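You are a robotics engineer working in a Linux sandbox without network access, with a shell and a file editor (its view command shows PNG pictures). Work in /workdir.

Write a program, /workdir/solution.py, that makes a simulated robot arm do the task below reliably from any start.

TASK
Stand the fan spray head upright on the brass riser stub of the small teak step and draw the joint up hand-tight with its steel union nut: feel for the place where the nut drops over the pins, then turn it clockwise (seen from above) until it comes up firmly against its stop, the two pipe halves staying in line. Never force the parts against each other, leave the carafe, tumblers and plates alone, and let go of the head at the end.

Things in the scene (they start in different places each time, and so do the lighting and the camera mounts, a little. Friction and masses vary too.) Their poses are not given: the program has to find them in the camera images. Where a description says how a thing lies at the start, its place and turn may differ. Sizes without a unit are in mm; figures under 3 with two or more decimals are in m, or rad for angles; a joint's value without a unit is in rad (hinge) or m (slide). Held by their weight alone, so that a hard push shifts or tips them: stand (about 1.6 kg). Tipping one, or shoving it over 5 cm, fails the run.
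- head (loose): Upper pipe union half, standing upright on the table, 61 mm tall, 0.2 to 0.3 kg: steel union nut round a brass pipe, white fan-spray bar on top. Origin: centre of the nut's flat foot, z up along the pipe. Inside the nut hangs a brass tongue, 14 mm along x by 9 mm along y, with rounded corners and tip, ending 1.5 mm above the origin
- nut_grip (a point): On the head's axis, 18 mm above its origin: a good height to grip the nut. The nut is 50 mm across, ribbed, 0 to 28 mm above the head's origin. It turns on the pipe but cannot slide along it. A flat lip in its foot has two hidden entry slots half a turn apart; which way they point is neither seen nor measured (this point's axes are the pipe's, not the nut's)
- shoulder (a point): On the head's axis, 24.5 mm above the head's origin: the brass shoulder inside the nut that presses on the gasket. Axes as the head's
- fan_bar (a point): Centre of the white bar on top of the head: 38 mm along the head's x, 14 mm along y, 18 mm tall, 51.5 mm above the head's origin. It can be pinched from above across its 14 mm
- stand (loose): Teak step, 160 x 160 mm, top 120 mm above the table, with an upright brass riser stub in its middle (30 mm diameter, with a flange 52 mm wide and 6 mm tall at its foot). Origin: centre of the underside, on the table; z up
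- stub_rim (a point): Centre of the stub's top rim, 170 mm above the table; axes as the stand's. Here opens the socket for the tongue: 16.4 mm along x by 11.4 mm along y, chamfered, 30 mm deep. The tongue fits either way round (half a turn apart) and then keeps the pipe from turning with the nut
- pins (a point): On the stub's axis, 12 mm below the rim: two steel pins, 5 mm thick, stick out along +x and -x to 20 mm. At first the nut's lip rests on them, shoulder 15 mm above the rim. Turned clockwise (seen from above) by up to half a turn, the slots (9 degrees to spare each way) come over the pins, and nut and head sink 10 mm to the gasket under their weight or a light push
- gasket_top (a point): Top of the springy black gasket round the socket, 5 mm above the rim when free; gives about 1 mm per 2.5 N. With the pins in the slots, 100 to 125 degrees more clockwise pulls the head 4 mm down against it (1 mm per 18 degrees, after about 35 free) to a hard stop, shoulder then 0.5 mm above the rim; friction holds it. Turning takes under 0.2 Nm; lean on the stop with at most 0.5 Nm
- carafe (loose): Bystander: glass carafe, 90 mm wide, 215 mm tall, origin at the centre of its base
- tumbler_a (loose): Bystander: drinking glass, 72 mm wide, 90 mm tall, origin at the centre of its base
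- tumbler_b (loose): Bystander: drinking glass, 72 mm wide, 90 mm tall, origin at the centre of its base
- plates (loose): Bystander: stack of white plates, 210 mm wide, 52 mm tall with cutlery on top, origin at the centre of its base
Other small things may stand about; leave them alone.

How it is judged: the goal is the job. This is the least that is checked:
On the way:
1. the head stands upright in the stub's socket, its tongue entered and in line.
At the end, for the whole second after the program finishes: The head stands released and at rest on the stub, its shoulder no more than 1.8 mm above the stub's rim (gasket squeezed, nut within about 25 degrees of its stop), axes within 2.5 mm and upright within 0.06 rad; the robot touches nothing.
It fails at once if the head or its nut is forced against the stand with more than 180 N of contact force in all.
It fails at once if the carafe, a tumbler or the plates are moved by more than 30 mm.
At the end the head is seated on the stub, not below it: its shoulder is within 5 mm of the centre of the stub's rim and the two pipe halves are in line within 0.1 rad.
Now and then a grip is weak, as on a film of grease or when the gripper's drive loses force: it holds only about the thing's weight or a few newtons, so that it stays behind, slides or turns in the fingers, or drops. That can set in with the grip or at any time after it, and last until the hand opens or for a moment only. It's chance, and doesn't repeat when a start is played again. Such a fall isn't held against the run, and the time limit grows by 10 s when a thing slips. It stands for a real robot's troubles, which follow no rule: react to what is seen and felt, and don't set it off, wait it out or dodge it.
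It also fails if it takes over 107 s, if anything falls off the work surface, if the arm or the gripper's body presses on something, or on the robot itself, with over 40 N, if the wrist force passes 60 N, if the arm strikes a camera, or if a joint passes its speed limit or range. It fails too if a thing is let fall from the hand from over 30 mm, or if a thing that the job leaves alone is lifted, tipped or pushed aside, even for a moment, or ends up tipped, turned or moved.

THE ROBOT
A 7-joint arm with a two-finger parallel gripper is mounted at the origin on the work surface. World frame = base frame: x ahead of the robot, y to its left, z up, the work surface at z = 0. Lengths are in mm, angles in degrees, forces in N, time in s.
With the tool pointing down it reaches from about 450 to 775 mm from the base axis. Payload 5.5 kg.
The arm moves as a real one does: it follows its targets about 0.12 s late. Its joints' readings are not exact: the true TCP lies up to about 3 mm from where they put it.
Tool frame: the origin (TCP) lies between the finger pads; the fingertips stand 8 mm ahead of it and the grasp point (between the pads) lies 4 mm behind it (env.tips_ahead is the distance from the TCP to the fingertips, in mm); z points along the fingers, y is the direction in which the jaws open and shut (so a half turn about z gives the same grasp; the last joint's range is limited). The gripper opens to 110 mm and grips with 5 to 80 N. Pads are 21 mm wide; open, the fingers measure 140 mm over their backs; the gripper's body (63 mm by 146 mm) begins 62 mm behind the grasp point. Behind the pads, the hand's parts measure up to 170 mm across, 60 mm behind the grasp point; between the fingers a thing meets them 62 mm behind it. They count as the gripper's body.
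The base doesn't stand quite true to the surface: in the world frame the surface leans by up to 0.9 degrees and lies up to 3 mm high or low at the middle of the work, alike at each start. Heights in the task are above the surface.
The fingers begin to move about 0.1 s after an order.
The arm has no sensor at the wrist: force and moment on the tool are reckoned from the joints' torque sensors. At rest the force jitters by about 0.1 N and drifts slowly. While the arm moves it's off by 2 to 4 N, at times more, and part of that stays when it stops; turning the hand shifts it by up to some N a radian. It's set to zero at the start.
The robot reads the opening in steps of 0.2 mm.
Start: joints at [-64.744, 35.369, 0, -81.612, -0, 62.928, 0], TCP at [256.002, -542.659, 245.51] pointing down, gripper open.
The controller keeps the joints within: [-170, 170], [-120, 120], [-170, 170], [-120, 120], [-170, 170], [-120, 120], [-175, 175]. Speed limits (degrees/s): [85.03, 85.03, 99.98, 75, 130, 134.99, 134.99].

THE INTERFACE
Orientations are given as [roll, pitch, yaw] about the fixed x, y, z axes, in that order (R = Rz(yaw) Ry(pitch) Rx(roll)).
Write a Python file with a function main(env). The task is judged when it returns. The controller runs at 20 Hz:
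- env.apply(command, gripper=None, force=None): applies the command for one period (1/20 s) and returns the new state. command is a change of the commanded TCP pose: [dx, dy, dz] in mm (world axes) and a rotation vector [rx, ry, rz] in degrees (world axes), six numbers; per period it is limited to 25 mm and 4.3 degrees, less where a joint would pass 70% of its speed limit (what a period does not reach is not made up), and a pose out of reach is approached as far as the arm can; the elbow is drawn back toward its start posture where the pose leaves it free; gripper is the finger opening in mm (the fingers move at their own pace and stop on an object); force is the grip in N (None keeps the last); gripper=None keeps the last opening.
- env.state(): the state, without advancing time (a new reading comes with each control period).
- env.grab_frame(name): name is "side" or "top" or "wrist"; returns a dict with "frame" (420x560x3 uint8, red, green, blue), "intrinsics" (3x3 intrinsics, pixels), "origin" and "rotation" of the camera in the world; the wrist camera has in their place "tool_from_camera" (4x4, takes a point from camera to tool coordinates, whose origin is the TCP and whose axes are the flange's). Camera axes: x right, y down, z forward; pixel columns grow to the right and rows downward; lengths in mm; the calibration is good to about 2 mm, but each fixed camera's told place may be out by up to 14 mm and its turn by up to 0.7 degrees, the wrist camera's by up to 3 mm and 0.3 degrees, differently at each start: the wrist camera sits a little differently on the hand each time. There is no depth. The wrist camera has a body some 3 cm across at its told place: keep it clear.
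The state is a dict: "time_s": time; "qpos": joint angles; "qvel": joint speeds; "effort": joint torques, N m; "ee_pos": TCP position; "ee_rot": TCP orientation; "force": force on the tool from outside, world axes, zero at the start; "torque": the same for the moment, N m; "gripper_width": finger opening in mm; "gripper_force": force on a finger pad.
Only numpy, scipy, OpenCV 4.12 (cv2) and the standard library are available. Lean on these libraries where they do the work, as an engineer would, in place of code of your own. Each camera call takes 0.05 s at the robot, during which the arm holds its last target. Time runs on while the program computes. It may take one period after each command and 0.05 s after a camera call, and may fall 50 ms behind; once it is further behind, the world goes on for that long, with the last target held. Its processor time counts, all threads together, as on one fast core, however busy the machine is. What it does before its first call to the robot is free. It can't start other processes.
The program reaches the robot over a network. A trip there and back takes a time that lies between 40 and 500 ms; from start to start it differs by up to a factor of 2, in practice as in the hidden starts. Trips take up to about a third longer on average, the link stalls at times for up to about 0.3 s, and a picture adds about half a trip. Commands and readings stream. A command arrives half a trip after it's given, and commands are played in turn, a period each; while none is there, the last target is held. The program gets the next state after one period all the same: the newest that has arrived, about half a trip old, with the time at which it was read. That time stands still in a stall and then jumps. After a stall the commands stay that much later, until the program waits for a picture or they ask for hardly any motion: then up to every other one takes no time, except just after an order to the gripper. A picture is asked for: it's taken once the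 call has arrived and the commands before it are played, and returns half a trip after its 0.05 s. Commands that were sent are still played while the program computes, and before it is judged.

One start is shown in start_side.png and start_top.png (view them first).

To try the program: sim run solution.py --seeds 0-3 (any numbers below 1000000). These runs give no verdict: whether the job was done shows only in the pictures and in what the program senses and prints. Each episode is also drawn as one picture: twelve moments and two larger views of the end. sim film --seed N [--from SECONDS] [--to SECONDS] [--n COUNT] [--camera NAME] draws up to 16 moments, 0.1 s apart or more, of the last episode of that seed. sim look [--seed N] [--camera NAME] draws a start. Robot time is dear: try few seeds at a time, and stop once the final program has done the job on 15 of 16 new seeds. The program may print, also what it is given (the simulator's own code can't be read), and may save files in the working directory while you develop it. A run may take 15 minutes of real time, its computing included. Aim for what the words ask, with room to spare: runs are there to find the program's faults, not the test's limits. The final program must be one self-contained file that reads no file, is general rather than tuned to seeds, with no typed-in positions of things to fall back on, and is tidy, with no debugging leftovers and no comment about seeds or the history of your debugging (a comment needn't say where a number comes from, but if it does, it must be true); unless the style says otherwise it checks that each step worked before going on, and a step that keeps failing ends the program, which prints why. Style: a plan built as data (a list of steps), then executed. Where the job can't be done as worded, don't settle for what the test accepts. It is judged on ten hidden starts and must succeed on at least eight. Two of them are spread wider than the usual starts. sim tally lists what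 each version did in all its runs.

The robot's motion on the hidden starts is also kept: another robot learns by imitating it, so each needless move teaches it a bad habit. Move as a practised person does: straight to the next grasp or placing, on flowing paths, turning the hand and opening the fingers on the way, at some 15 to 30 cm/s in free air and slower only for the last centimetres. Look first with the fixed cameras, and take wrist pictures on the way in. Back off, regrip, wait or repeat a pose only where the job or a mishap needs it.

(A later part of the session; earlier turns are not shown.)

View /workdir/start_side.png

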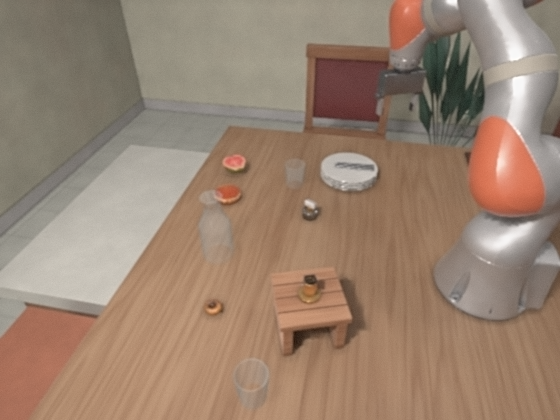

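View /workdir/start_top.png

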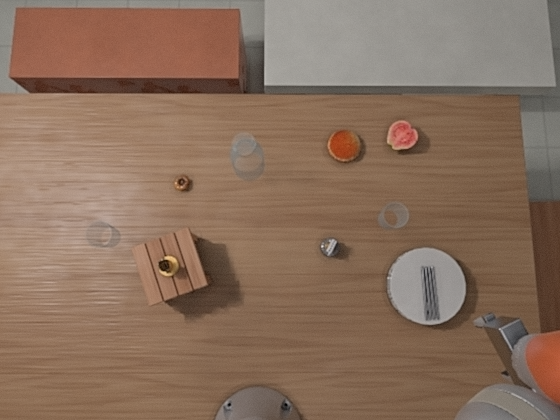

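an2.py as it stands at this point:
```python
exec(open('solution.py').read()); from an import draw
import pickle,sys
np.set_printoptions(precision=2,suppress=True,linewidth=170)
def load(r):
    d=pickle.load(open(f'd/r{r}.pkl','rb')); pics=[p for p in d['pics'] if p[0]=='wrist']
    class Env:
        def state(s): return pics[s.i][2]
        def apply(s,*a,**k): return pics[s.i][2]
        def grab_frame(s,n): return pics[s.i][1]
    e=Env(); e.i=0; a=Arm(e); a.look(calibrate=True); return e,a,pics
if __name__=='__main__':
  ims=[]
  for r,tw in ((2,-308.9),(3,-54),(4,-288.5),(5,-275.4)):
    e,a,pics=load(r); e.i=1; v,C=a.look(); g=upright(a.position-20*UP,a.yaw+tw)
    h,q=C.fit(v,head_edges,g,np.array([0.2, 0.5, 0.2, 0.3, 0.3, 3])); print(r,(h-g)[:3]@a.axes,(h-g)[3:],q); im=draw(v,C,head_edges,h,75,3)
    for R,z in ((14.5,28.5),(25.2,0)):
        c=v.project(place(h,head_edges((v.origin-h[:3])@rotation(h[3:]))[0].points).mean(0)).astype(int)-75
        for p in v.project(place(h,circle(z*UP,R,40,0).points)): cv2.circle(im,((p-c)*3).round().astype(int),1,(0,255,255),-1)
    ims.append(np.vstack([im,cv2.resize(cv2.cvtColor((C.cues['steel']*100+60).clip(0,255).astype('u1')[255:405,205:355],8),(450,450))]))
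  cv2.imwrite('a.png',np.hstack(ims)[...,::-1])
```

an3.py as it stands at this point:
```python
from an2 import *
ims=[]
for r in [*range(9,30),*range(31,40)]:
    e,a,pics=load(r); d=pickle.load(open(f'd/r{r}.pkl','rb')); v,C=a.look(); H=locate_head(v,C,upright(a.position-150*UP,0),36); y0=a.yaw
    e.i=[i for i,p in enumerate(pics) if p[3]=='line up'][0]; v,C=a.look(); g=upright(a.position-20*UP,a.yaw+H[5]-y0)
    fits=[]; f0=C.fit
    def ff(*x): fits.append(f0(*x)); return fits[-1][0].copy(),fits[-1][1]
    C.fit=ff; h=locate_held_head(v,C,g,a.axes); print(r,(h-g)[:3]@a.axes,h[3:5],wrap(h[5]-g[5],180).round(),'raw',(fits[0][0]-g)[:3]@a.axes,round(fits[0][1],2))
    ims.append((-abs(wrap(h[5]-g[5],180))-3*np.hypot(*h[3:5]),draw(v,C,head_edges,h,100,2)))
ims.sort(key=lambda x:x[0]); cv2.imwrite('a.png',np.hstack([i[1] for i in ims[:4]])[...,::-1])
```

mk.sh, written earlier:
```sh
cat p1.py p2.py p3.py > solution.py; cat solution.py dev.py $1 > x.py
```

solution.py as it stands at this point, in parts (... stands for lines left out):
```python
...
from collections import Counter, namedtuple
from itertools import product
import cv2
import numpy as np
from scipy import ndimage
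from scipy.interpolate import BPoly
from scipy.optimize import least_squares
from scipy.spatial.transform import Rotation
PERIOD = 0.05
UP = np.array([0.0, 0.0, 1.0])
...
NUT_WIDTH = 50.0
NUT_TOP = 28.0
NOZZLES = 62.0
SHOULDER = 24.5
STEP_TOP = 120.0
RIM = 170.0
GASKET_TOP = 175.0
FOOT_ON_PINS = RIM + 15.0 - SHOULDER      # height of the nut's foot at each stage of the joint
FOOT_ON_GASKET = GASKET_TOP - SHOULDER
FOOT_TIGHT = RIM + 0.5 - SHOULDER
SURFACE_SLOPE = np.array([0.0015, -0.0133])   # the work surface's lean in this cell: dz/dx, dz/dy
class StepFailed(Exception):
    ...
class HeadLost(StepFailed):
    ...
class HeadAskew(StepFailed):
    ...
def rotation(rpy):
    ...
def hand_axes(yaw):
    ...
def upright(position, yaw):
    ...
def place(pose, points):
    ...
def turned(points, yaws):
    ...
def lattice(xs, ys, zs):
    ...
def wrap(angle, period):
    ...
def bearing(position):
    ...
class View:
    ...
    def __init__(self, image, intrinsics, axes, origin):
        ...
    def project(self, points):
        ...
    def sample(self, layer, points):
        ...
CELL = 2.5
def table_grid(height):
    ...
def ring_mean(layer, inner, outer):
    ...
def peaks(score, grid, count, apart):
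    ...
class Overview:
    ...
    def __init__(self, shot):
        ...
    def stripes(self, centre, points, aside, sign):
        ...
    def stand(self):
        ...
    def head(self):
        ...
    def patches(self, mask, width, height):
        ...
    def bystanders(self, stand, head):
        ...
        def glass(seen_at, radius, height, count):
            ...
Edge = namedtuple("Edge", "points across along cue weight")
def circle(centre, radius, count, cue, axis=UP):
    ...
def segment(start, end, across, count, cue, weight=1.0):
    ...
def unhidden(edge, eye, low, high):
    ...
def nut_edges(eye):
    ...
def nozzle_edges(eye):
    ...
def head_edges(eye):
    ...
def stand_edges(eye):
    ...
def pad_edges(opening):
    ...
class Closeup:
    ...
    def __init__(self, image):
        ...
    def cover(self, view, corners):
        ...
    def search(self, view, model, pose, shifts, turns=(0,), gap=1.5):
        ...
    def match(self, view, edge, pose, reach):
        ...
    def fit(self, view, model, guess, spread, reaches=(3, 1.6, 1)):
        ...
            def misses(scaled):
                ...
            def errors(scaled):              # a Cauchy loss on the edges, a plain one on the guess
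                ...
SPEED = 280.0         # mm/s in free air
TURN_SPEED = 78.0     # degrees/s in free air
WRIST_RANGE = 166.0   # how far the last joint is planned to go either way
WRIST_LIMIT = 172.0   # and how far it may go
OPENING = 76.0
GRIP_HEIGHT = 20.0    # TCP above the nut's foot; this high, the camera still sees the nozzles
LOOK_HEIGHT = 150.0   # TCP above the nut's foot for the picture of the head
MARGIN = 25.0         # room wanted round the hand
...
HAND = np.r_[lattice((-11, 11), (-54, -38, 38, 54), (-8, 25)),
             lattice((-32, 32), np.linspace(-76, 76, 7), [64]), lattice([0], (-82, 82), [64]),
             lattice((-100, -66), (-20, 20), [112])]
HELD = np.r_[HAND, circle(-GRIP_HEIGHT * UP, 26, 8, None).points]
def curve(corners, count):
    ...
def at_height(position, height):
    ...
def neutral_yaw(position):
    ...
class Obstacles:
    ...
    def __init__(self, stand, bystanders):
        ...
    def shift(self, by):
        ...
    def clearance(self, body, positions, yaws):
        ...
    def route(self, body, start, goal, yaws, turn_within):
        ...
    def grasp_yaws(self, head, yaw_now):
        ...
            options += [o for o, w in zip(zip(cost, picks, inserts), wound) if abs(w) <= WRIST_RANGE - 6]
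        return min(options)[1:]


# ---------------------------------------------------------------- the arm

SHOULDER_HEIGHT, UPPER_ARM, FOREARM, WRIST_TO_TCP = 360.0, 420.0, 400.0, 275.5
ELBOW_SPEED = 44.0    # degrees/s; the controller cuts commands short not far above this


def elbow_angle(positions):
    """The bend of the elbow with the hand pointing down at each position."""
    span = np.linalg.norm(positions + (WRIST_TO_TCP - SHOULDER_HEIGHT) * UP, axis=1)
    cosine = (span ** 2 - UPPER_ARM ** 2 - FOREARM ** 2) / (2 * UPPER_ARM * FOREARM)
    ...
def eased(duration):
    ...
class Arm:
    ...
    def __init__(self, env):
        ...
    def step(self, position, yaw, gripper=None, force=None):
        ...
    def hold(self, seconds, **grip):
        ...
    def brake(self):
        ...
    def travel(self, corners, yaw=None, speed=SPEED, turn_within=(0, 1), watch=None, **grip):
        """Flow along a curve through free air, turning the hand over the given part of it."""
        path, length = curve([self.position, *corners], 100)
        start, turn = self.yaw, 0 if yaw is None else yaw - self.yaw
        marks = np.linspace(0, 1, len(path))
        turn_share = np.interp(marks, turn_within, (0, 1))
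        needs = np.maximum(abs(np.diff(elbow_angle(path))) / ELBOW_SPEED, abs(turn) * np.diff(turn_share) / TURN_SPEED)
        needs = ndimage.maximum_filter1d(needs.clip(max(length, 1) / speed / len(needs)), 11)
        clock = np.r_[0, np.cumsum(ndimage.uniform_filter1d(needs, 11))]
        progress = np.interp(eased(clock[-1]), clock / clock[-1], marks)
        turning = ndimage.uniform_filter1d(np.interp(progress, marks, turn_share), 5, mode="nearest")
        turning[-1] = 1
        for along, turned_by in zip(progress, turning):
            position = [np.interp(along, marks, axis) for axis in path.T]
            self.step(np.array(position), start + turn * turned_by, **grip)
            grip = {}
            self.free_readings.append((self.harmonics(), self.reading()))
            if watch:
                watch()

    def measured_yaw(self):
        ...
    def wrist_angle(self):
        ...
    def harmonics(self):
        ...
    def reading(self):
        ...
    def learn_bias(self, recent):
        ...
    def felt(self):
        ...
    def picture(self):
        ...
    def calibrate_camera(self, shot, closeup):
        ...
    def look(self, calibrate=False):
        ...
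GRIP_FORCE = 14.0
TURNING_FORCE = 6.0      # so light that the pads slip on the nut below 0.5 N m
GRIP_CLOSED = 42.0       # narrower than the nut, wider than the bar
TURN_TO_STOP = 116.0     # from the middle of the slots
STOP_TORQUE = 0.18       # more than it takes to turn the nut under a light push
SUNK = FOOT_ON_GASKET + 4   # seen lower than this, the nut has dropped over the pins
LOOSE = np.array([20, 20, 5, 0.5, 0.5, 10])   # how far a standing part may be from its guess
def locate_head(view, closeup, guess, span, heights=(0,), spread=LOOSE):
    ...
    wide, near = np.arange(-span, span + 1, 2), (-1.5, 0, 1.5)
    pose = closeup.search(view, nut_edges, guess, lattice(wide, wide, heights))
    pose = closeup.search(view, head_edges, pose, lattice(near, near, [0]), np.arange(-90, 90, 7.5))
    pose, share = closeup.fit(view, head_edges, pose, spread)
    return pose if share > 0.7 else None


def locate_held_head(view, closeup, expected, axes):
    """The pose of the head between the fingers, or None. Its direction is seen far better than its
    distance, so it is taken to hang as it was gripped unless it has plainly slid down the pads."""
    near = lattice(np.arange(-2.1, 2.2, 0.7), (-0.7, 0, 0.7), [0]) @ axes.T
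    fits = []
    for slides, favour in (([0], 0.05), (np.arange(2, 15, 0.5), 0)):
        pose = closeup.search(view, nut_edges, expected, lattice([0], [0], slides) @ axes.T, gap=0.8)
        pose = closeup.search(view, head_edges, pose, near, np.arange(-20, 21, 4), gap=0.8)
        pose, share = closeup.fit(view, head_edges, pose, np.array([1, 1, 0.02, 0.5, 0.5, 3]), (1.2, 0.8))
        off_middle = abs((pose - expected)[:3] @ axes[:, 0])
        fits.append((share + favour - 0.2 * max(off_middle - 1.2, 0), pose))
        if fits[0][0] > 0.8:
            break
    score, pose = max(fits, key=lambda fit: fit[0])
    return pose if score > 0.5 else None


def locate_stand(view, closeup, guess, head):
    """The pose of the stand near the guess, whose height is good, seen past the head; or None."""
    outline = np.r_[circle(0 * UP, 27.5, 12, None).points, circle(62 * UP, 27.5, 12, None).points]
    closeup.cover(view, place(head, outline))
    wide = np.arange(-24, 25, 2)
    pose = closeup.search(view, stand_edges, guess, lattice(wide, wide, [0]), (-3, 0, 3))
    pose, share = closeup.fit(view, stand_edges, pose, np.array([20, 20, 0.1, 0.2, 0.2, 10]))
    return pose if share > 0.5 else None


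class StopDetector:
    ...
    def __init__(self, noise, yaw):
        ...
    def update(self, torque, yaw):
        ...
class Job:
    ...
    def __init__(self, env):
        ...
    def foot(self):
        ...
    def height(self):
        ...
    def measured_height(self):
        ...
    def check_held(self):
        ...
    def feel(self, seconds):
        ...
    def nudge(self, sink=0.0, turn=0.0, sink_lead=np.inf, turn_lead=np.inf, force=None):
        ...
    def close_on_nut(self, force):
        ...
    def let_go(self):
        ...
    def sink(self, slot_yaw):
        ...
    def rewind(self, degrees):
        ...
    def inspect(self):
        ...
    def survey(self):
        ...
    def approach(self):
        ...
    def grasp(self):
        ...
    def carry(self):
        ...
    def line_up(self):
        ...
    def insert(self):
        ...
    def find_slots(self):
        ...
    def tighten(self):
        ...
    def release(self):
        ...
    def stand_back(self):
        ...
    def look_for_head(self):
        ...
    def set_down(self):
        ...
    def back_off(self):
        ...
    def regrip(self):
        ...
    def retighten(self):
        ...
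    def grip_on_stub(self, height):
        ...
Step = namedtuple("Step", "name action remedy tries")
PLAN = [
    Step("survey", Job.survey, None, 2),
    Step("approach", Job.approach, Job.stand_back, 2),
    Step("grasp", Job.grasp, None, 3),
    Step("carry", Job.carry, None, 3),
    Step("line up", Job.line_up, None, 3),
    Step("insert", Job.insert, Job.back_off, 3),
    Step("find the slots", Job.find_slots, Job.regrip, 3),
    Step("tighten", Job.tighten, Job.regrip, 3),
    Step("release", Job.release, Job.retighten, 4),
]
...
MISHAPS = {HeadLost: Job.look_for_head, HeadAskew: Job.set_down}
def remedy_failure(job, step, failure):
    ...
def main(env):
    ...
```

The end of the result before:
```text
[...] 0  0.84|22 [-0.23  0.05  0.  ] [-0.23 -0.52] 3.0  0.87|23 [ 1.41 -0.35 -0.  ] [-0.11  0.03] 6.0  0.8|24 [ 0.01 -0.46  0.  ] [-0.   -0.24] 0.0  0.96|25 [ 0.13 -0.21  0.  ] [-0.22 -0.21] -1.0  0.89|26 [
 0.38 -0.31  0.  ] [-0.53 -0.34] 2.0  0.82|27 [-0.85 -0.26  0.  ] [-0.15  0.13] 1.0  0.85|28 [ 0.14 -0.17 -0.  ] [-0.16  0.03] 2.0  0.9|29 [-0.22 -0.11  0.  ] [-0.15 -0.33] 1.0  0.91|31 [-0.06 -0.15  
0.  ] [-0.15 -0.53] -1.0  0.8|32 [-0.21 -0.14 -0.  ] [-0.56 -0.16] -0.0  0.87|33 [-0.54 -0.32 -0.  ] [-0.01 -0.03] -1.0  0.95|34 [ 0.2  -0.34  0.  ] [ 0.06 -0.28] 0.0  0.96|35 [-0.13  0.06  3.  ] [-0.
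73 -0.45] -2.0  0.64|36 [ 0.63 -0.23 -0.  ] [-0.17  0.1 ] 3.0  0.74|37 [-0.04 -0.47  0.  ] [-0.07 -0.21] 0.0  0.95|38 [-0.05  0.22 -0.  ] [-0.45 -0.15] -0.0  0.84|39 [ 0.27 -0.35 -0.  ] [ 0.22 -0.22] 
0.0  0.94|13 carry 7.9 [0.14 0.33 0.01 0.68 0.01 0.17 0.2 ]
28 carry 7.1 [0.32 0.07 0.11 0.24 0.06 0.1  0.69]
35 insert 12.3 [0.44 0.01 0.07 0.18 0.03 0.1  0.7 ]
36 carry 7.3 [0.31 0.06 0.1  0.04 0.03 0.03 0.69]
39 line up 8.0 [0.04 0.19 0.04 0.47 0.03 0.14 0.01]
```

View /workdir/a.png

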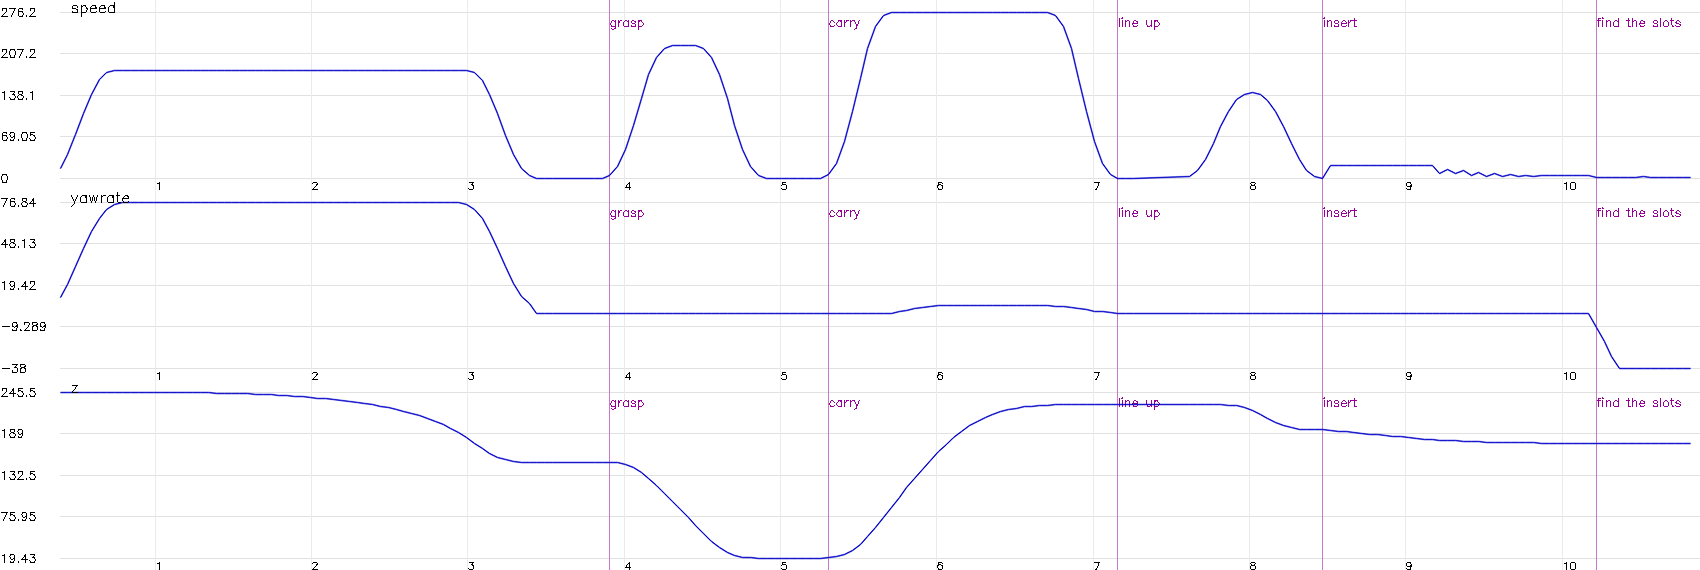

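```bash
cd /workdir; cat > an4.py <<'E'
from an2 import *
e,a,pics=load(35); v,C=a.look(); H=locate_head(v,C,upright(a.position-150*UP,0),36); y0=a.yaw; ims=[]
for i in [i for i,p in enumerate(pics) if p[3]=='line up'][::2]:
    e.i=i; v,C=a.look(); g=upright(a.position-20*UP,a.yaw+H[5]-y0)
    for z in range(0,10,1):
        p=C.search(v,head_edges,g-[0,0,z,0,0,0],lattice(np.arange(-2.1,2.2,.7),(-.7,0,.7),[0])@a.axes.T,np.arange(-20,21,4),gap=.8)
        h,q=C.fit(v,head_edges,p,np.array([1,1,.02,.5,.5,3]),(1.2,.8)); print(z,(h-g)[:3]@a.axes,(h-g)[3:],round(q,2))
        if z in(3,7): ims.append(draw(v,C,head_edges,h,100,2))
cv2.imwrite('a.png',np.hstack(ims)[...,::-1])
E
python3 an4.py
```

View /workdir/a.png

```text
0 [-1.97  0.43  0.  ] [ 0.01  0.06 -9.66] 0.64
1 [-1.39  0.26  1.  ] [-0.1  -0.11 -7.48] 0.66
2 [-0.79  0.17  2.  ] [-0.44 -0.32 -3.89] 0.67
3 [-0.13  0.06  3.  ] [-0.73 -0.45 -1.55] 0.79
4 [ 0.37 -0.03  4.  ] [-0.66 -0.55 -0.36] 0.91
5 [ 0.69 -0.13  5.  ] [-0.31 -0.54  0.05] 0.96
6 [ 0.95 -0.17  6.  ] [ 0.14 -0.4  -0.23] 0.98
7 [ 1.21 -0.16  7.  ] [ 0.56 -0.21 -0.27] 0.93
8 [ 1.55 -0.17  8.  ] [ 0.86 -0.13  0.26] 0.91
9 [ 2.24 -0.06  9.  ] [ 0.34 -0.17  5.52] 0.73
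0 [-2.67  0.7   0.  ] [  0.05   0.16 -12.45] 0.63
1 [-2.13  0.45  1.  ] [-0.1  -0.03 -9.49] 0.61
2 [-1.61  0.33  2.  ] [-0.09 -0.11 -8.32] 0.64
3 [-1.08  0.24  3.  ] [-0.27 -0.22 -5.75] 0.66
4 [-0.38  0.14  4.  ] [-0.68 -0.39 -2.97] 0.78
5 [ 0.08 -0.01  5.  ] [-0.55 -0.55 -1.14] 0.91
6 [ 0.39 -0.12  6.  ] [-0.14 -0.5  -0.82] 0.95
7 [ 0.67 -0.19  7.  ] [ 0.27 -0.38 -1.17] 0.98
8 [ 0.99 -0.26  8.  ] [ 0.61 -0.28 -1.18] 0.93
9 [ 1.4 -0.3  9. ] [ 0.78 -0.27 -0.21] 0.82
```

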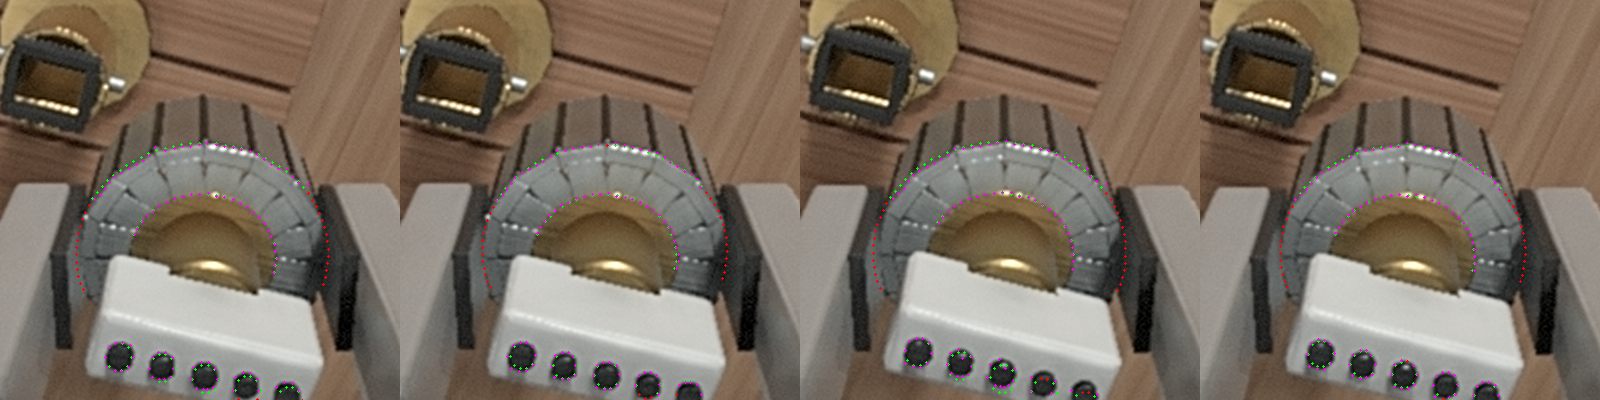

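```bash
cd /workdir; python3 - <<'E'
s=open('p3.py').read()
a=s.index("def locate_held_head");b=s.index("def locate_stand")
s=s[:a]+'''def locate_held_head(view, closeup, expected, axes):
    """The pose of the head between the fingers, or None. Its distance is hard to see, so it is taken
    to hang as it was gripped unless the picture agrees better with its having slid down."""
    near = lattice(np.arange(-2.1, 2.2, 0.7), (-0.7, 0, 0.7), [0]) @ axes.T
    fits = []
    for slide in np.arange(0, 13, 1.5):
        pose = closeup.search(view, head_edges, expected - upright(slide * UP, 0), near, np.arange(-20, 21, 4), gap=0.8)
        pose, share = closeup.fit(view, head_edges, pose, np.array([1, 1, 0.02, 0.5, 0.5, 3]), (1.2, 0.8))
        fits.append((share + (0.12 if slide == 0 else 0), pose))
        if fits[-1][0] > 0.92:
            break
    score, pose = max(fits, key=lambda fit: fit[0])
    return pose if score > 0.65 else None


'''+s[b:]
open('p3.py','w').write(s)
s=open('p2.py').read()
s=s.replace('''        needs = np.maximum(abs(np.diff(elbow_angle(path))) / ELBOW_SPEED, abs(turn) * np.diff(turn_share) / TURN_SPEED)
''','''        needs = np.max([abs(np.diff(turn * turn_share)) / TURN_SPEED,
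                        abs(np.diff(turn * turn_share - bearing(path.T))) / WRIST_SPEED,
                        abs(np.diff(elbow_angle(path))) / ELBOW_SPEED], axis=0)
''').replace("ELBOW_SPEED = 44.0    # degrees/s; the controller cuts commands short not far above this","ELBOW_SPEED, WRIST_SPEED = 44.0, 86.0    # degrees/s; not far above, the controller cuts commands short")
open('p2.py','w').write(s)
E
sh mk.sh; python3 an3.py | sed 's/raw.*\]//' | awk '{$1=$1};1' | tr '\n' '|' | fold -w 200; echo; awk 'length>120' solution.py; sed -n '/- routes/,$p' solution.py
```

```text
9 [0.29 0.16 0. ] [-0.16 -0.22] -2.0 0.94|10 [-0.99 -0.28 0. ] [ 0.03 -0.18] -0.0 0.9|11 [-0.07 -0.35 0. ] [-0.02 -0.44] -0.0 0.93|12 [-0.19 0.36 0. ] [-0.2 -0.24] -3.0 0.85|13 [ 0.39 -0.13 0. ] [-0.0
5 -0.43] 1.0 0.96|14 [ 0.7 -0.13 0. ] [-0.21 -0.39] 3.0 0.9|15 [-0.98 -0.35 0. ] [-0.05 -0.1 ] 2.0 0.96|16 [-0.37 -0.36 -0. ] [ 0.14 -0.13] 1.0 0.9|17 [-0.03 -0.24 -0. ] [ 0.15 -0.33] 0.0 0.94|18 [-0.
04 -0.39 0. ] [-0.1 -0.3] 0.0 0.91|19 [-0.77 -0.26 -0. ] [-0.01 -0.3 ] -0.0 0.92|20 [-0.3 -0.31 0. ] [-0.13 -0.3 ] -1.0 0.86|21 [ 1.43 -0.31 -0. ] [-0.1 0.04] 5.0 0.84|22 [-0.23 0.05 0. ] [-0.23 -0.52
] 3.0 0.87|23 [ 1.41 -0.35 -0. ] [-0.11 0.03] 6.0 0.8|24 [ 0.01 -0.46 0. ] [-0. -0.24] 0.0 0.96|25 [ 0.13 -0.21 0. ] [-0.22 -0.21] -1.0 0.89|26 [ 0.38 -0.31 0. ] [-0.53 -0.34] 2.0 0.82|27 [-0.85 -0.26
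 0. ] [-0.15 0.13] 1.0 0.85|28 [ 0.14 -0.17 -0. ] [-0.16 0.03] 2.0 0.9|29 [-0.22 -0.11 0. ] [-0.15 -0.33] 1.0 0.91|31 [-0.06 -0.15 0. ] [-0.15 -0.53] -1.0 0.8|32 [-0.21 -0.14 -0. ] [-0.56 -0.16] -0.0 
0.87|33 [-0.54 -0.32 -0. ] [-0.01 -0.03] -1.0 0.95|34 [ 0.2 -0.34 0. ] [ 0.06 -0.28] 0.0 0.96|35 [ 0.57 -0.09 4.5 ] [-0.53 -0.57] 0.0 0.64|36 [ 0.63 -0.23 -0. ] [-0.17 0.1 ] 3.0 0.74|37 [-0.04 -0.47 0
. ] [-0.07 -0.21] 0.0 0.95|38 [-0.05 0.22 -0. ] [-0.45 -0.15] -0.0 0.84|39 [ 0.27 -0.35 -0. ] [ 0.22 -0.22] 0.0 0.94|
            in_sight, found, pixels, normals = map(np.concatenate, zip(*(self.match(view, e, pose, reach) for e in edges)))
                head = locate_head(view, closeup, np.r_[pins, lean, 0, self.stand[5]], 6, spread=LOOSE + [0, 0, 0, 4, 4, 0])
            raise StepFailed(f"the nut is not tight: it held {moment:.2f} N m, {height - FOOT_TIGHT:.1f} mm above its seat")
        arm.travel(self.obstacles.route(HAND, arm.position, self.home, (arm.yaw, yaw), (0.2, 1)), yaw, turn_within=(0.2, 1))
# ---------------------------------------------------------------- routes

SPEED = 280.0         # mm/s in free air
TURN_SPEED = 78.0     # degrees/s in free air
WRIST_RANGE = 166.0   # how far the last joint is planned to go either way
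WRIST_LIMIT = 172.0   # and how far it may go
OPENING = 76.0
GRIP_HEIGHT = 20.0    # TCP above the nut's foot; this high, the camera still sees the nozzles
LOOK_HEIGHT = 150.0   # TCP above the nut's foot for the picture of the head
MARGIN = 25.0         # room wanted round the hand

# Points on the hand (fingers, body, camera) and on the held head, from the TCP at yaw 0.
HAND = np.r_[lattice((-11, 11), (-54, -38, 38, 54), (-8, 25)),
             lattice((-32, 32), np.linspace(-76, 76, 7), [64]), lattice([0], (-82, 82), [64]),
             lattice((-100, -66), (-20, 20), [112])]
HELD = np.r_[HAND, circle(-GRIP_HEIGHT * UP, 26, 8, None).points]


def curve(corners, count):
    """Evenly spaced points on the Bezier curve with these control points, and its length."""
    points = BPoly(np.asarray(corners, float)[:, None], [0, 1])(np.linspace(0, 1, 200))
    run = np.r_[0, np.cumsum(np.linalg.norm(np.diff(points, axis=0), axis=1))]
    even = np.linspace(0, run[-1], count)
    return np.stack([np.interp(even, run, axis) for axis in points.T], axis=1), run[-1]


def at_height(position, height):
    return np.r_[position[:2], height]


def neutral_yaw(position):
    """The hand's yaw over a place when the last joint is in the middle of its range."""
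    return bearing(position) + 180


class Obstacles:
    """The stand and the bystanders, and the ways round them."""

    def __init__(self, stand, bystanders):
        self.stand = stand
        self.cylinders = bystanders + [(stand[:3], 26, GASKET_TOP)]

    def shift(self, by):
        self.stand = self.stand + upright(by, 0)
        self.cylinders = [(centre + by, radius, height) for centre, radius, height in self.cylinders]

    def clearance(self, body, positions, yaws):
        """The body's distance from the nearest obstacle at each position and yaw."""
        points = turned(body, yaws) + np.reshape(positions, (-1, 1, 3))
        local = (points - self.stand[:3]) @ rotation(self.stand[3:])
        gaps = [np.maximum(abs(local[..., :2]).max(axis=2) - 80, local[..., 2] - STEP_TOP)]
        for centre, radius, height in self.cylinders:
            aside = np.hypot(points[..., 0] - centre[0], points[..., 1] - centre[1])
            gaps.append(np.maximum(aside - radius, points[..., 2] - centre[2] - height))
        return np.min(gaps, axis=(0, 2))

    def route(self, body, start, goal, yaws, turn_within):
        """Corners of the shortest of a family of arcs that keeps clear and within the arm's reach."""
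        middle, top = (start + goal) / 2, max(start[2], goal[2])
        outward = at_height(middle, 0) / np.hypot(*middle[:2])
        turning = np.interp(np.linspace(0, 1, 24), turn_within, yaws)
        options = []
        for height, bulge, steepness in product(top + np.array([0, 40, 90]), (0, -70, 70, 150, 260), (1, 3)):
            rise = [at_height(start, height)] * (steepness if start[2] < top - 30 else 0)
            fall = [at_height(goal, height)] * (steepness if goal[2] < top - 30 else 0)
            corners = [*rise, at_height(middle, height) + bulge * outward, *fall, goal]
            path, length = curve([start, *corners], 24)
            tight = (MARGIN - self.clearance(body, path, turning)).clip(0)
            too_near = (min(440, np.hypot(*start[:2]), np.hypot(*goal[:2])) - np.hypot(*path.T[:2])).clip(0)
            options.append((length + 5 * tight.sum() + 10 * too_near.sum(), corners))
        return min(options, key=lambda option: option[0])[1]

    def grasp_yaws(self, head, yaw_now):
        """Hand yaws for picking up and for inserting. The nut is round, so the first is free: it
        is chosen for room round the hand, and to leave the wrist wound up for the whole turn."""
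        picks = neutral_yaw(head) + np.arange(-WRIST_RANGE, WRIST_RANGE + 1, 4)
        room = np.min([self.clearance(HAND, head[:3] + height * UP, picks) for height in (GRIP_HEIGHT, 70)], axis=0)
        options = []
        for half_turns in (-1, 0, 1):
            inserts = picks + wrap(self.stand[5] - head[5], 180) + 180 * half_turns
            wound = inserts - neutral_yaw(self.stand)
            regrip_chance = ((300 - WRIST_RANGE - wound) / 180).clip(0, 1)
            turning = (abs(picks - yaw_now) + 1.5 * abs(inserts - picks)) / TURN_SPEED
            cost = (MARGIN - room).clip(0) ** 2 / 20 + 7 * regrip_chance + turning
            options += [o for o, w in zip(zip(cost, picks, inserts), wound) if abs(w) <= WRIST_RANGE - 6]
        return min(options)[1:]


# ---------------------------------------------------------------- the arm

SHOULDER_HEIGHT, UPPER_ARM, FOREARM, WRIST_TO_TCP = 360.0, 420.0, 400.0, 275.5
ELBOW_SPEED, WRIST_SPEED = 44.0, 86.0    # degrees/s; not far above, the controller cuts commands short


def elbow_angle(positions):
    """The bend of the elbow with the hand pointing down at each position."""
    span = np.linalg.norm(positions + (WRIST_TO_TCP - SHOULDER_HEIGHT) * UP, axis=1)
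    cosine = (span ** 2 - UPPER_ARM ** 2 - FOREARM ** 2) / (2 * UPPER_ARM * FOREARM)
    return np.degrees(np.arccos(cosine.clip(-1, 1)))


def eased(duration):
    """Progress from 0 to 1 per period, for a move that would take `duration` at full speed."""
    cruise = np.ones(max(int(np.ceil(duration / PERIOD)), 5))
    speed = np.convolve(cruise, np.hanning(min(len(cruise), 9) + 2)[1:-1])
    return np.cumsum(speed) / speed.sum()


class Arm:
    """Keeps the commanded pose of the hand, which points down, and reads its senses."""

    def __init__(self, env):
        self.env = env
        self.state = env.state()
        self.position = np.array(self.state["ee_pos"], float)
        self.velocity = np.zeros(3)
        self.yaw = float(self.state["ee_rot"][2])
        self.axes = rotation(self.state["ee_rot"])
        self.camera_shift = np.zeros(3)
        self.free_readings = []
        self.bias = np.zeros((3, 4))
        self.torque_noise = 0.0

    def step(self, position, yaw, gripper=None, force=None):
        axes = hand_axes(yaw)
        turn = Rotation.from_matrix(axes @ self.axes.T).as_rotvec(degrees=True)
        self.velocity = position - self.position
        self.state = self.env.apply(np.r_[self.velocity, turn], gripper=gripper, force=force)
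        self.position, self.yaw, self.axes = np.array(position, float), yaw, axes

    def hold(self, seconds, **grip):
        for _ in range(round(seconds / PERIOD)):
            self.step(self.position, self.yaw, **grip)
            grip = {}

    def brake(self):
        velocity = self.velocity
        for share in (0.8, 0.6, 0.4, 0.2):
            self.step(self.position + share * velocity, self.yaw)

    def travel(self, corners, yaw=None, speed=SPEED, turn_within=(0, 1), watch=None, **grip):
        """Flow along a curve through free air, turning the hand over the given part of it."""
        path, length = curve([self.position, *corners], 100)
        start, turn = self.yaw, 0 if yaw is None else yaw - self.yaw
        marks = np.linspace(0, 1, len(path))
        turn_share = np.interp(marks, turn_within, (0, 1))
        needs = np.max([abs(np.diff(turn * turn_share)) / TURN_SPEED,
                        abs(np.diff(turn * turn_share - bearing(path.T))) / WRIST_SPEED,
                        abs(np.diff(elbow_angle(path))) / ELBOW_SPEED], axis=0)
        needs = ndimage.maximum_filter1d(needs.clip(max(length, 1) / speed / len(needs)), 11)
        clock = np.r_[0, np.cumsum(ndimage.uniform_filter1d(needs, 11))]
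        progress = np.interp(eased(clock[-1]), clock / clock[-1], marks)
        turning = ndimage.uniform_filter1d(np.interp(progress, marks, turn_share), 5, mode="nearest")
        turning[-1] = 1
        for along, turned_by in zip(progress, turning):
            position = [np.interp(along, marks, axis) for axis in path.T]
            self.step(np.array(position), start + turn * turned_by, **grip)
            grip = {}
            self.free_readings.append((self.harmonics(), self.reading()))
            if watch:
                watch()

    def measured_yaw(self):
        return self.yaw + wrap(self.state["ee_rot"][2] - self.yaw, 360)

    def wrist_angle(self):
        """Where the commands given so far take the last joint; it grows clockwise."""
        return self.state["qpos"][6] + self.measured_yaw() - self.yaw

    def harmonics(self):
        yaw = np.radians(self.state["ee_rot"][2])
        return np.array([1, np.cos(yaw), np.sin(yaw)])

    def reading(self):
        return np.r_[self.state["force"], self.state["torque"][2]]

    def learn_bias(self, recent):
        """The readings shift with the hand's yaw: fit that from all travels so far. The vertical
        force is zeroed on the most recent readings, so that it includes the load's weight."""
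        terms, readings = map(np.array, zip(*self.free_readings))
        self.bias = np.linalg.lstsq(terms, readings, rcond=None)[0]
        self.torque_noise = np.std((readings - terms @ self.bias)[:, 3])
        self.bias[:, 2] = readings[-recent:, 2].mean(), 0, 0

    def felt(self):
        """Force (x, y, z) and moment about z on the hand, less the bias."""
        return self.reading() - self.harmonics() @ self.bias

    def picture(self):
        """A wrist picture with the arm at rest. Also drops any motion the controller cut short."""
        self.hold(0.15)
        shot = self.env.grab_frame("wrist")
        self.state = self.env.state()
        for _ in range(12):
            if abs(self.state["qvel"]).max() < 1.5:
                break
            self.hold(PERIOD)
        self.position, self.yaw = np.array(self.state["ee_pos"], float), self.measured_yaw()
        self.axes = rotation(self.state["ee_rot"])
        return shot

    def calibrate_camera(self, shot, closeup):
        """Find how the camera really sits on the hand from where it sees the open finger pads."""
        mount = np.asarray(shot["tool_from_camera"])
        view = View(shot["frame"], shot["intrinsics"], mount[:3, :3], mount[:3, 3])
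        edges = pad_edges(self.state["gripper_width"])
        steps = np.arange(-4, 4.1, 0.8)
        guess = closeup.search(view, lambda eye: edges, np.zeros(6), lattice(steps, steps, steps[::2]), gap=0.7)
        pose, share = closeup.fit(view, lambda eye: edges, guess, np.array([2, 2, 2, 0.01, 0.01, 0.01]), (1.2, 0.8))
        if share > 0.6:
            self.camera_shift = -pose[:3]

    def look(self, calibrate=False):
        """Take a wrist picture: its view in the world frame, and a fitter that ignores the hand."""
        shot = self.picture()
        closeup = Closeup(shot["frame"])
        if calibrate:
            self.calibrate_camera(shot, closeup)
        mount = np.asarray(shot["tool_from_camera"])
        view = View(shot["frame"], shot["intrinsics"], self.axes @ mount[:3, :3],
                    self.position + self.axes @ (mount[:3, 3] + self.camera_shift))
        half = self.state["gripper_width"] / 2
        for part in (lattice((-22.5, 30), (-90, 90), [-66]),
                     *(lattice((-12, 12), (side * (half - 1.5), side * (half + 17)), (9, -60)) for side in (1, -1))):
            closeup.cover(view, self.position + part @ self.axes.T)
        return view, closeup


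# ---------------------------------------------------------------- the job

GRIP_FORCE = 14.0
TURNING_FORCE = 6.0      # so light that the pads slip on the nut below 0.5 N m
GRIP_CLOSED = 42.0       # narrower than the nut, wider than the bar
TURN_TO_STOP = 116.0     # from the middle of the slots
STOP_TORQUE = 0.18       # more than it takes to turn the nut under a light push
SUNK = FOOT_ON_GASKET + 4   # seen lower than this, the nut has dropped over the pins
LOOSE = np.array([20, 20, 5, 0.5, 0.5, 10])   # how far a standing part may be from its guess


def locate_head(view, closeup, guess, span, heights=(0,), spread=LOOSE):
    """The pose of the head standing somewhere near the guess, or None."""
    wide, near = np.arange(-span, span + 1, 2), (-1.5, 0, 1.5)
    pose = closeup.search(view, nut_edges, guess, lattice(wide, wide, heights))
    pose = closeup.search(view, head_edges, pose, lattice(near, near, [0]), np.arange(-90, 90, 7.5))
    pose, share = closeup.fit(view, head_edges, pose, spread)
    return pose if share > 0.7 else None


def locate_held_head(view, closeup, expected, axes):
    """The pose of the head between the fingers, or None. Its distance is hard to see, so it is taken
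    to hang as it was gripped unless the picture agrees better with its having slid down."""
    near = lattice(np.arange(-2.1, 2.2, 0.7), (-0.7, 0, 0.7), [0]) @ axes.T
    fits = []
    for slide in np.arange(0, 13, 1.5):
        pose = closeup.search(view, head_edges, expected - upright(slide * UP, 0), near, np.arange(-20, 21, 4), gap=0.8)
        pose, share = closeup.fit(view, head_edges, pose, np.array([1, 1, 0.02, 0.5, 0.5, 3]), (1.2, 0.8))
        fits.append((share + (0.12 if slide == 0 else 0), pose))
        if fits[-1][0] > 0.92:
< truncated lines 270-389 >
...arm.state["gripper_width"] > NUT_WIDTH + 12:
                return np.mean(holding[-3:-1]) - np.mean(free)
            arm.hold(PERIOD)
        raise StepFailed("the fingers did not open")

    def sink(self, slot_yaw):
        """Turn to the slots and follow the nut down to the gasket. Sets `turned` if it gets there."""
        arm, start = self.arm, self.height()
        for push, _ in self.feel(5):
            if self.measured_height() < FOOT_ON_GASKET + 2 and (push > 3.5 or self.height() < FOOT_ON_GASKET - 1.5):
                self.turned = slot_yaw - arm.yaw
                return
            if push > 7 and abs(arm.measured_yaw() - slot_yaw) < 2:
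                return
            entered = start - self.measured_height() > 1
            speed = np.interp(self.height() - FOOT_ON_GASKET, (-1, 2), (7, 18)) if entered else 7
            self.nudge(sink=speed * np.interp(push, (3.5, 9), (1, 0)), sink_lead=5 if entered else 1.6,
                       turn=np.clip(6 * (arm.yaw - slot_yaw), -30, 30))

    def rewind(self, degrees):
        """Let go of the nut, wind the wrist back by whole ribs, and grip again."""
        arm, foot = self.arm, self.foot()
        self.let_go()
        yaw = arm.yaw + 22.5 * np.ceil(degrees / 22.5)
        arm.travel([foot - hand_axes(yaw) @ self.in_hand], yaw)
        self.close_on_nut(self.turning_force)

    def inspect(self):
        """The height of the nut's foot on the stub as the wrist camera sees it, or None. Let go on
        the pins, the head leans over to one side of them."""
        view, closeup = self.arm.look()
        pins = place(self.stand, FOOT_ON_PINS * UP)
        head = locate_head(view, closeup, upright(pins, self.stand[5]), 8, np.arange(-16, 4, 3))
        for lean in (-12, 12):
            if head is None:
                head = locate_head(view, closeup, np.r_[pins, lean, 0, self.stand[5]], 6, spread=LOOSE + [0, 0, 0, 4, 4, 0])
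        if head is None:
            return None
        self.head = head
        return head[2] - self.stand[2]

    # ---- the steps

    def survey(self):
        """Find the parts and the bystanders with the top camera."""
        overview = Overview(self.arm.env.grab_frame("top"))
        stand = overview.stand() if self.stand is None else self.stand
        head = overview.head()
        if stand is None or head is None:
            raise StepFailed(f"the top camera shows no {'stand' if stand is None else 'upright head'}")
        if self.obstacles is None:
            self.stand, self.obstacles = stand, Obstacles(stand, overview.bystanders(stand, head))
        self.head = head if self.top_error is None else head + upright(self.top_error, 0)

    def approach(self):
        """Go above the head, turning and opening the hand on the way, and see exactly where it is."""
        arm = self.arm
        yaw, self.insert_yaw = self.obstacles.grasp_yaws(self.head, arm.yaw)
        above = self.head[:3] + LOOK_HEIGHT * UP
        if Obstacles(self.stand, []).clearance(HAND, self.head[:3] + GRIP_HEIGHT * UP, [yaw])[0] < 0:
            raise StepFailed("the stand leaves no room for the hand round the head")
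        arm.travel(self.obstacles.route(HAND, arm.position, above, (arm.yaw, yaw), (0, 1)),
                   yaw, gripper=OPENING)
        first = self.top_error is None
        head = locate_head(*arm.look(calibrate=first), self.head, 36 if first else 70)
        if head is None:
            raise StepFailed("the wrist camera shows no upright head")
        if first:
            self.top_error = head[:3] - self.head[:3]
            self.obstacles.shift(self.top_error)
            self.stand = self.obstacles.stand.copy()
            self.stand[2] = head[2] + SURFACE_SLOPE @ (self.stand - head)[:2]
        self.head = head

    def grasp(self):
        arm, foot = self.arm, self.head[:3]
        arm.travel([foot + 120 * UP, foot + 80 * UP, foot + GRIP_HEIGHT * UP], speed=220)
        self.close_on_nut(GRIP_FORCE)
        self.picked_from, self.in_hand, self.twist = self.head, GRIP_HEIGHT * UP, self.head[5] - arm.yaw
        self.pick_yaw = arm.yaw

    def carry(self):
        """Bring the head to just beside the stub, where the camera sees both."""
        arm = self.arm
        yaw = self.insert_yaw + wrap(self.stand[5] - self.twist - self.insert_yaw, 180)
        axes = hand_axes(yaw)
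        side = np.copysign(38, (arm.position - self.stand[:3]) @ axes[:, 1])
        beside = self.stand[:3] + (GASKET_TOP + 38 + GRIP_HEIGHT) * UP + axes @ [18, side, 0]
        turn_within = (0.25, 1)
        corners = self.obstacles.route(HELD, arm.position, beside, (arm.yaw, yaw), turn_within)
        count = len(arm.free_readings)
        arm.travel(corners, yaw, turn_within=turn_within, watch=self.check_held)
        arm.learn_bias(len(arm.free_readings) - count)
        self.stop = StopDetector(arm.torque_noise, arm.yaw)

    def line_up(self):
        """See the held head and the stub in one picture, and bring the one over the other."""
        arm = self.arm
        view, closeup = arm.look()
        self.check_held()
        expected = upright(self.foot(), arm.yaw + self.twist)
        head = locate_held_head(view, closeup, expected, arm.axes)
        if head is None or np.hypot(*head[3:5]) > 6 or expected[2] - head[2] > 9:
            raise HeadAskew("the head has slid or tipped in the fingers")
        stand = locate_stand(view, closeup, self.stand, head)
        if stand is None:
            raise StepFailed("the wrist camera shows no stub")
        self.stand = stand
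        self.in_hand, self.twist = (head[:3] - arm.position) @ arm.axes, head[5] - arm.yaw
        yaw = arm.yaw + wrap(stand[5] - head[5], 180)
        over = place(stand, RIM * UP) - hand_axes(yaw) @ self.in_hand
        arm.travel([at_height(over, arm.position[2]), over + 30 * UP, over + 11 * UP], yaw, speed=150,
                   watch=self.check_held)

    def insert(self):
        """Lower the tongue into the socket until the nut's lip rests on the pins."""
        self.turned, self.doubt = None, 0.0
        for push, _ in self.feel(8):
            above = self.height() - FOOT_ON_PINS
            if push > 3.5:
                break
            if above < -4.5:                     # the slots are over the pins already
                self.doubt = 12.0
                return self.sink(self.arm.yaw)
            self.nudge(sink=np.interp(above, (0.5, 4), (4, 20)), sink_lead=np.interp(above, (0.5, 6), (1, 6)))
        if self.measured_height() > FOOT_ON_PINS + 3:
            raise StepFailed("the tongue did not enter the socket")

    def find_slots(self):
        """Turn the nut on the pins under a light push until the push fades, then sink there.
        The search goes backwards only if the wrist has no half turn left clockwise."""
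        arm, swept, resting = self.arm, 0.0, []
        way = 1 if arm.wrist_angle() < 5 else -1
        jam = 0.3 + 2.5 * arm.torque_noise
        for push, torque in self.feel(20):
            if self.turned is not None:
                return
            if swept > 215 or way * arm.wrist_angle() > WRIST_LIMIT or self.height() < FOOT_ON_GASKET:
                break
            if push > 5:
                resting.append(self.measured_height())
            if len(resting) > 2 and (push < 3.4 or way * torque > jam):
                self.in_hand = self.in_hand + (np.median(resting) + 0.5 - FOOT_ON_PINS) * UP
                resting = []
                self.sink(arm.measured_yaw() + way * (-10 if push < 3.4 else 14))
            else:
                swept += abs(self.nudge(sink=np.clip(0.25 * (8 - push), -3, 3),
                                        turn=38 * way if resting else 0, turn_lead=12))
        raise StepFailed("the nut did not drop over the pins")

    def tighten(self):
        """Turn the nut along its ramp, following it down, and lean on the stop."""
        arm, force = self.arm, self.turning_force
        self.stop.evidence = 0.0
        for push, _ in self.feel(25):
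            left = TURN_TO_STOP - self.turned - self.doubt
            due = left + arm.measured_yaw() - arm.yaw < 0
            resisting = self.stop.evidence > self.stop.needed * (1 + self.doubt / 200)
            if due and resisting or self.turned > TURN_TO_STOP + 15:
                return arm.hold(0.2)
            if self.stop.evidence > self.stop.needed + 6:
                raise StepFailed(f"the nut jammed {self.turned:.0f} degrees after the slots")
            if arm.wrist_angle() > WRIST_LIMIT:
                self.rewind(TURN_TO_STOP + 40 - self.turned)
                continue
            speed = np.interp(left, (0, 22), (10 + self.doubt / 10, 55))
            follow = speed / 18 if 60 < self.turned < TURN_TO_STOP else 0
            sink = follow + 0.3 * (np.clip(push, 2.5, 6) - push)
            if self.height() < FOOT_TIGHT - 1.5:
                sink = min(sink, 0)
            self.turned += self.nudge(sink=sink, turn=speed, turn_lead=0.32 * speed, force=force)
            force = None
        raise StepFailed("the nut did not come up against its stop")

    def release(self):
        """Let go, rise clear of the head, and check that the nut leant on its stop and sits down."""
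        moment = self.let_go()
        self.arm.travel([self.arm.position + 60 * UP], speed=200)
        height = self.inspect()
        if height is None:
            raise StepFailed("the wrist camera shows no head on the stub")
        if moment < STOP_TORQUE or height > SUNK:
            raise StepFailed(f"the nut is not tight: it held {moment:.2f} N m, {height - FOOT_TIGHT:.1f} mm above its seat")
        print(f"The nut stopped against {moment:.2f} N m.")

    # ---- the remedies: each returns the name of the step to go on with

    def stand_back(self):
        """Clear the top camera's view."""
        arm, yaw = self.arm, neutral_yaw(self.home)
        arm.travel(self.obstacles.route(HAND, arm.position, self.home, (arm.yaw, yaw), (0.2, 1)), yaw, turn_within=(0.2, 1))
        return "survey"

    def look_for_head(self):
        """After a miss or a drop, look first where the head was last held."""
        arm = self.arm
        if np.hypot(*(self.head - self.stand)[:2]) > 130:
            return "approach"
        above = self.stand[:3] + (FOOT_ON_PINS + 90) * UP
        arm.travel([at_height(arm.position, above[2]), above], gripper=OPENING)
        height = self.inspect()
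        return self.stand_back() if height is None else self.grip_on_stub(height)

    def set_down(self):
        """Stand the head back where it came from, which also levels it, for a fresh grasp."""
        arm, turn_within = self.arm, (0, 0.7)
        above = self.picked_from[:3] + (GRIP_HEIGHT + 22) * UP
        arm.travel(self.obstacles.route(HELD, arm.position, above, (arm.yaw, self.pick_yaw), turn_within),
                   self.pick_yaw, turn_within=turn_within, watch=self.check_held)
        for push, _ in self.feel(8):
            if push > 4 or arm.position[2] < self.picked_from[2] + GRIP_HEIGHT - 2:
                break
            self.nudge(sink=8, sink_lead=1.6)
        self.let_go()
        return "approach"

    def back_off(self):
        """Lift the head off the stub for another look, or, if that was tried, for another grasp."""
        self.arm.travel([at_height(self.arm.position, self.stand[2] + GASKET_TOP + 30 + GRIP_HEIGHT)], speed=150,
                        watch=self.check_held)
        self.backed_off = not self.backed_off
        return "carry" if self.backed_off else self.set_down()

    def regrip(self):
        """Let go, see how far the joint has got, and take a fresh grip."""
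        self.let_go()
        self.arm.travel([at_height(self.arm.position, self.stand[2] + FOOT_TIGHT + GRIP_HEIGHT + 60)], speed=200)
        return self.retighten()

    def retighten(self):
        height = self.inspect()
        if height is None:
            raise StepFailed("the wrist camera shows no head on the stub")
        return self.grip_on_stub(height)

    def grip_on_stub(self, height):
        """Grip the nut at the height where it was seen, with the wrist wound up for what is left."""
        arm, neutral = self.arm, neutral_yaw(self.stand)
        if height > FOOT_ON_PINS + 5:
            raise StepFailed("the head is perched on the stub")
        on_pins = height > SUNK
        if on_pins:                              # jaws across the pins stand a leaning head up again
            yaw = neutral + WRIST_RANGE - (neutral + WRIST_RANGE - self.stand[5]) % 180
            height = FOOT_ON_PINS
        else:
            yaw = max(arm.yaw, neutral - 10)
        grip = at_height(self.head, self.stand[2] + height + GRIP_HEIGHT)
        arm.travel([at_height(grip, arm.position[2]), grip], yaw, speed=150, turn_within=(0, 0.7))
        self.turning_force += 1
        self.close_on_nut(GRIP_FORCE if on_pins else self.turning_force)
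        self.in_hand = GRIP_HEIGHT * UP
        if on_pins:
            self.turned, self.doubt = None, 0.0
            return "find the slots"
        self.turned = np.interp(height, (FOOT_TIGHT, FOOT_ON_GASKET - 1), (70, 0))
        self.doubt = TURN_TO_STOP - self.turned
        return "tighten"


# A failed step is followed by its remedy, or simply tried again if it has none.
Step = namedtuple("Step", "name action remedy tries")
PLAN = [
    Step("survey", Job.survey, None, 2),
    Step("approach", Job.approach, Job.stand_back, 2),
    Step("grasp", Job.grasp, None, 3),
    Step("carry", Job.carry, None, 3),
    Step("line up", Job.line_up, None, 3),
    Step("insert", Job.insert, Job.back_off, 3),
    Step("find the slots", Job.find_slots, Job.regrip, 3),
    Step("tighten", Job.tighten, Job.regrip, 3),
    Step("release", Job.release, Job.retighten, 4),
]
# These mishaps have the same remedy at whichever step they happen.
MISHAPS = {HeadLost: Job.look_for_head, HeadAskew: Job.set_down}


def remedy_failure(job, step, failure):
    """Apply the remedy, and return the name of the step to go on with."""
    remedy = MISHAPS.get(type(failure), step.remedy)
    try:
        return remedy(job) if remedy else step.name
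    except HeadLost:
        return job.look_for_head()


def main(env):
    job = Job(env)
    names = [step.name for step in PLAN]
    failures = Counter()
    index = 0
    while index < len(PLAN):
        step = PLAN[index]
        try:
            step.action(job)
            index += 1
        except StepFailed as failure:
            print(f"{step.name}: {failure}")
            failures[step.name] += 1
            if failures[step.name] >= step.tries:
                print(f"Giving up: '{step.name}' failed {step.tries} times.")
                return
            try:
                index = names.index(remedy_failure(job, step, failure))
            except StepFailed as worse:
                print(f"Giving up: {worse}.")
                return
    print("Done: the head stands tight on the stub.")
```

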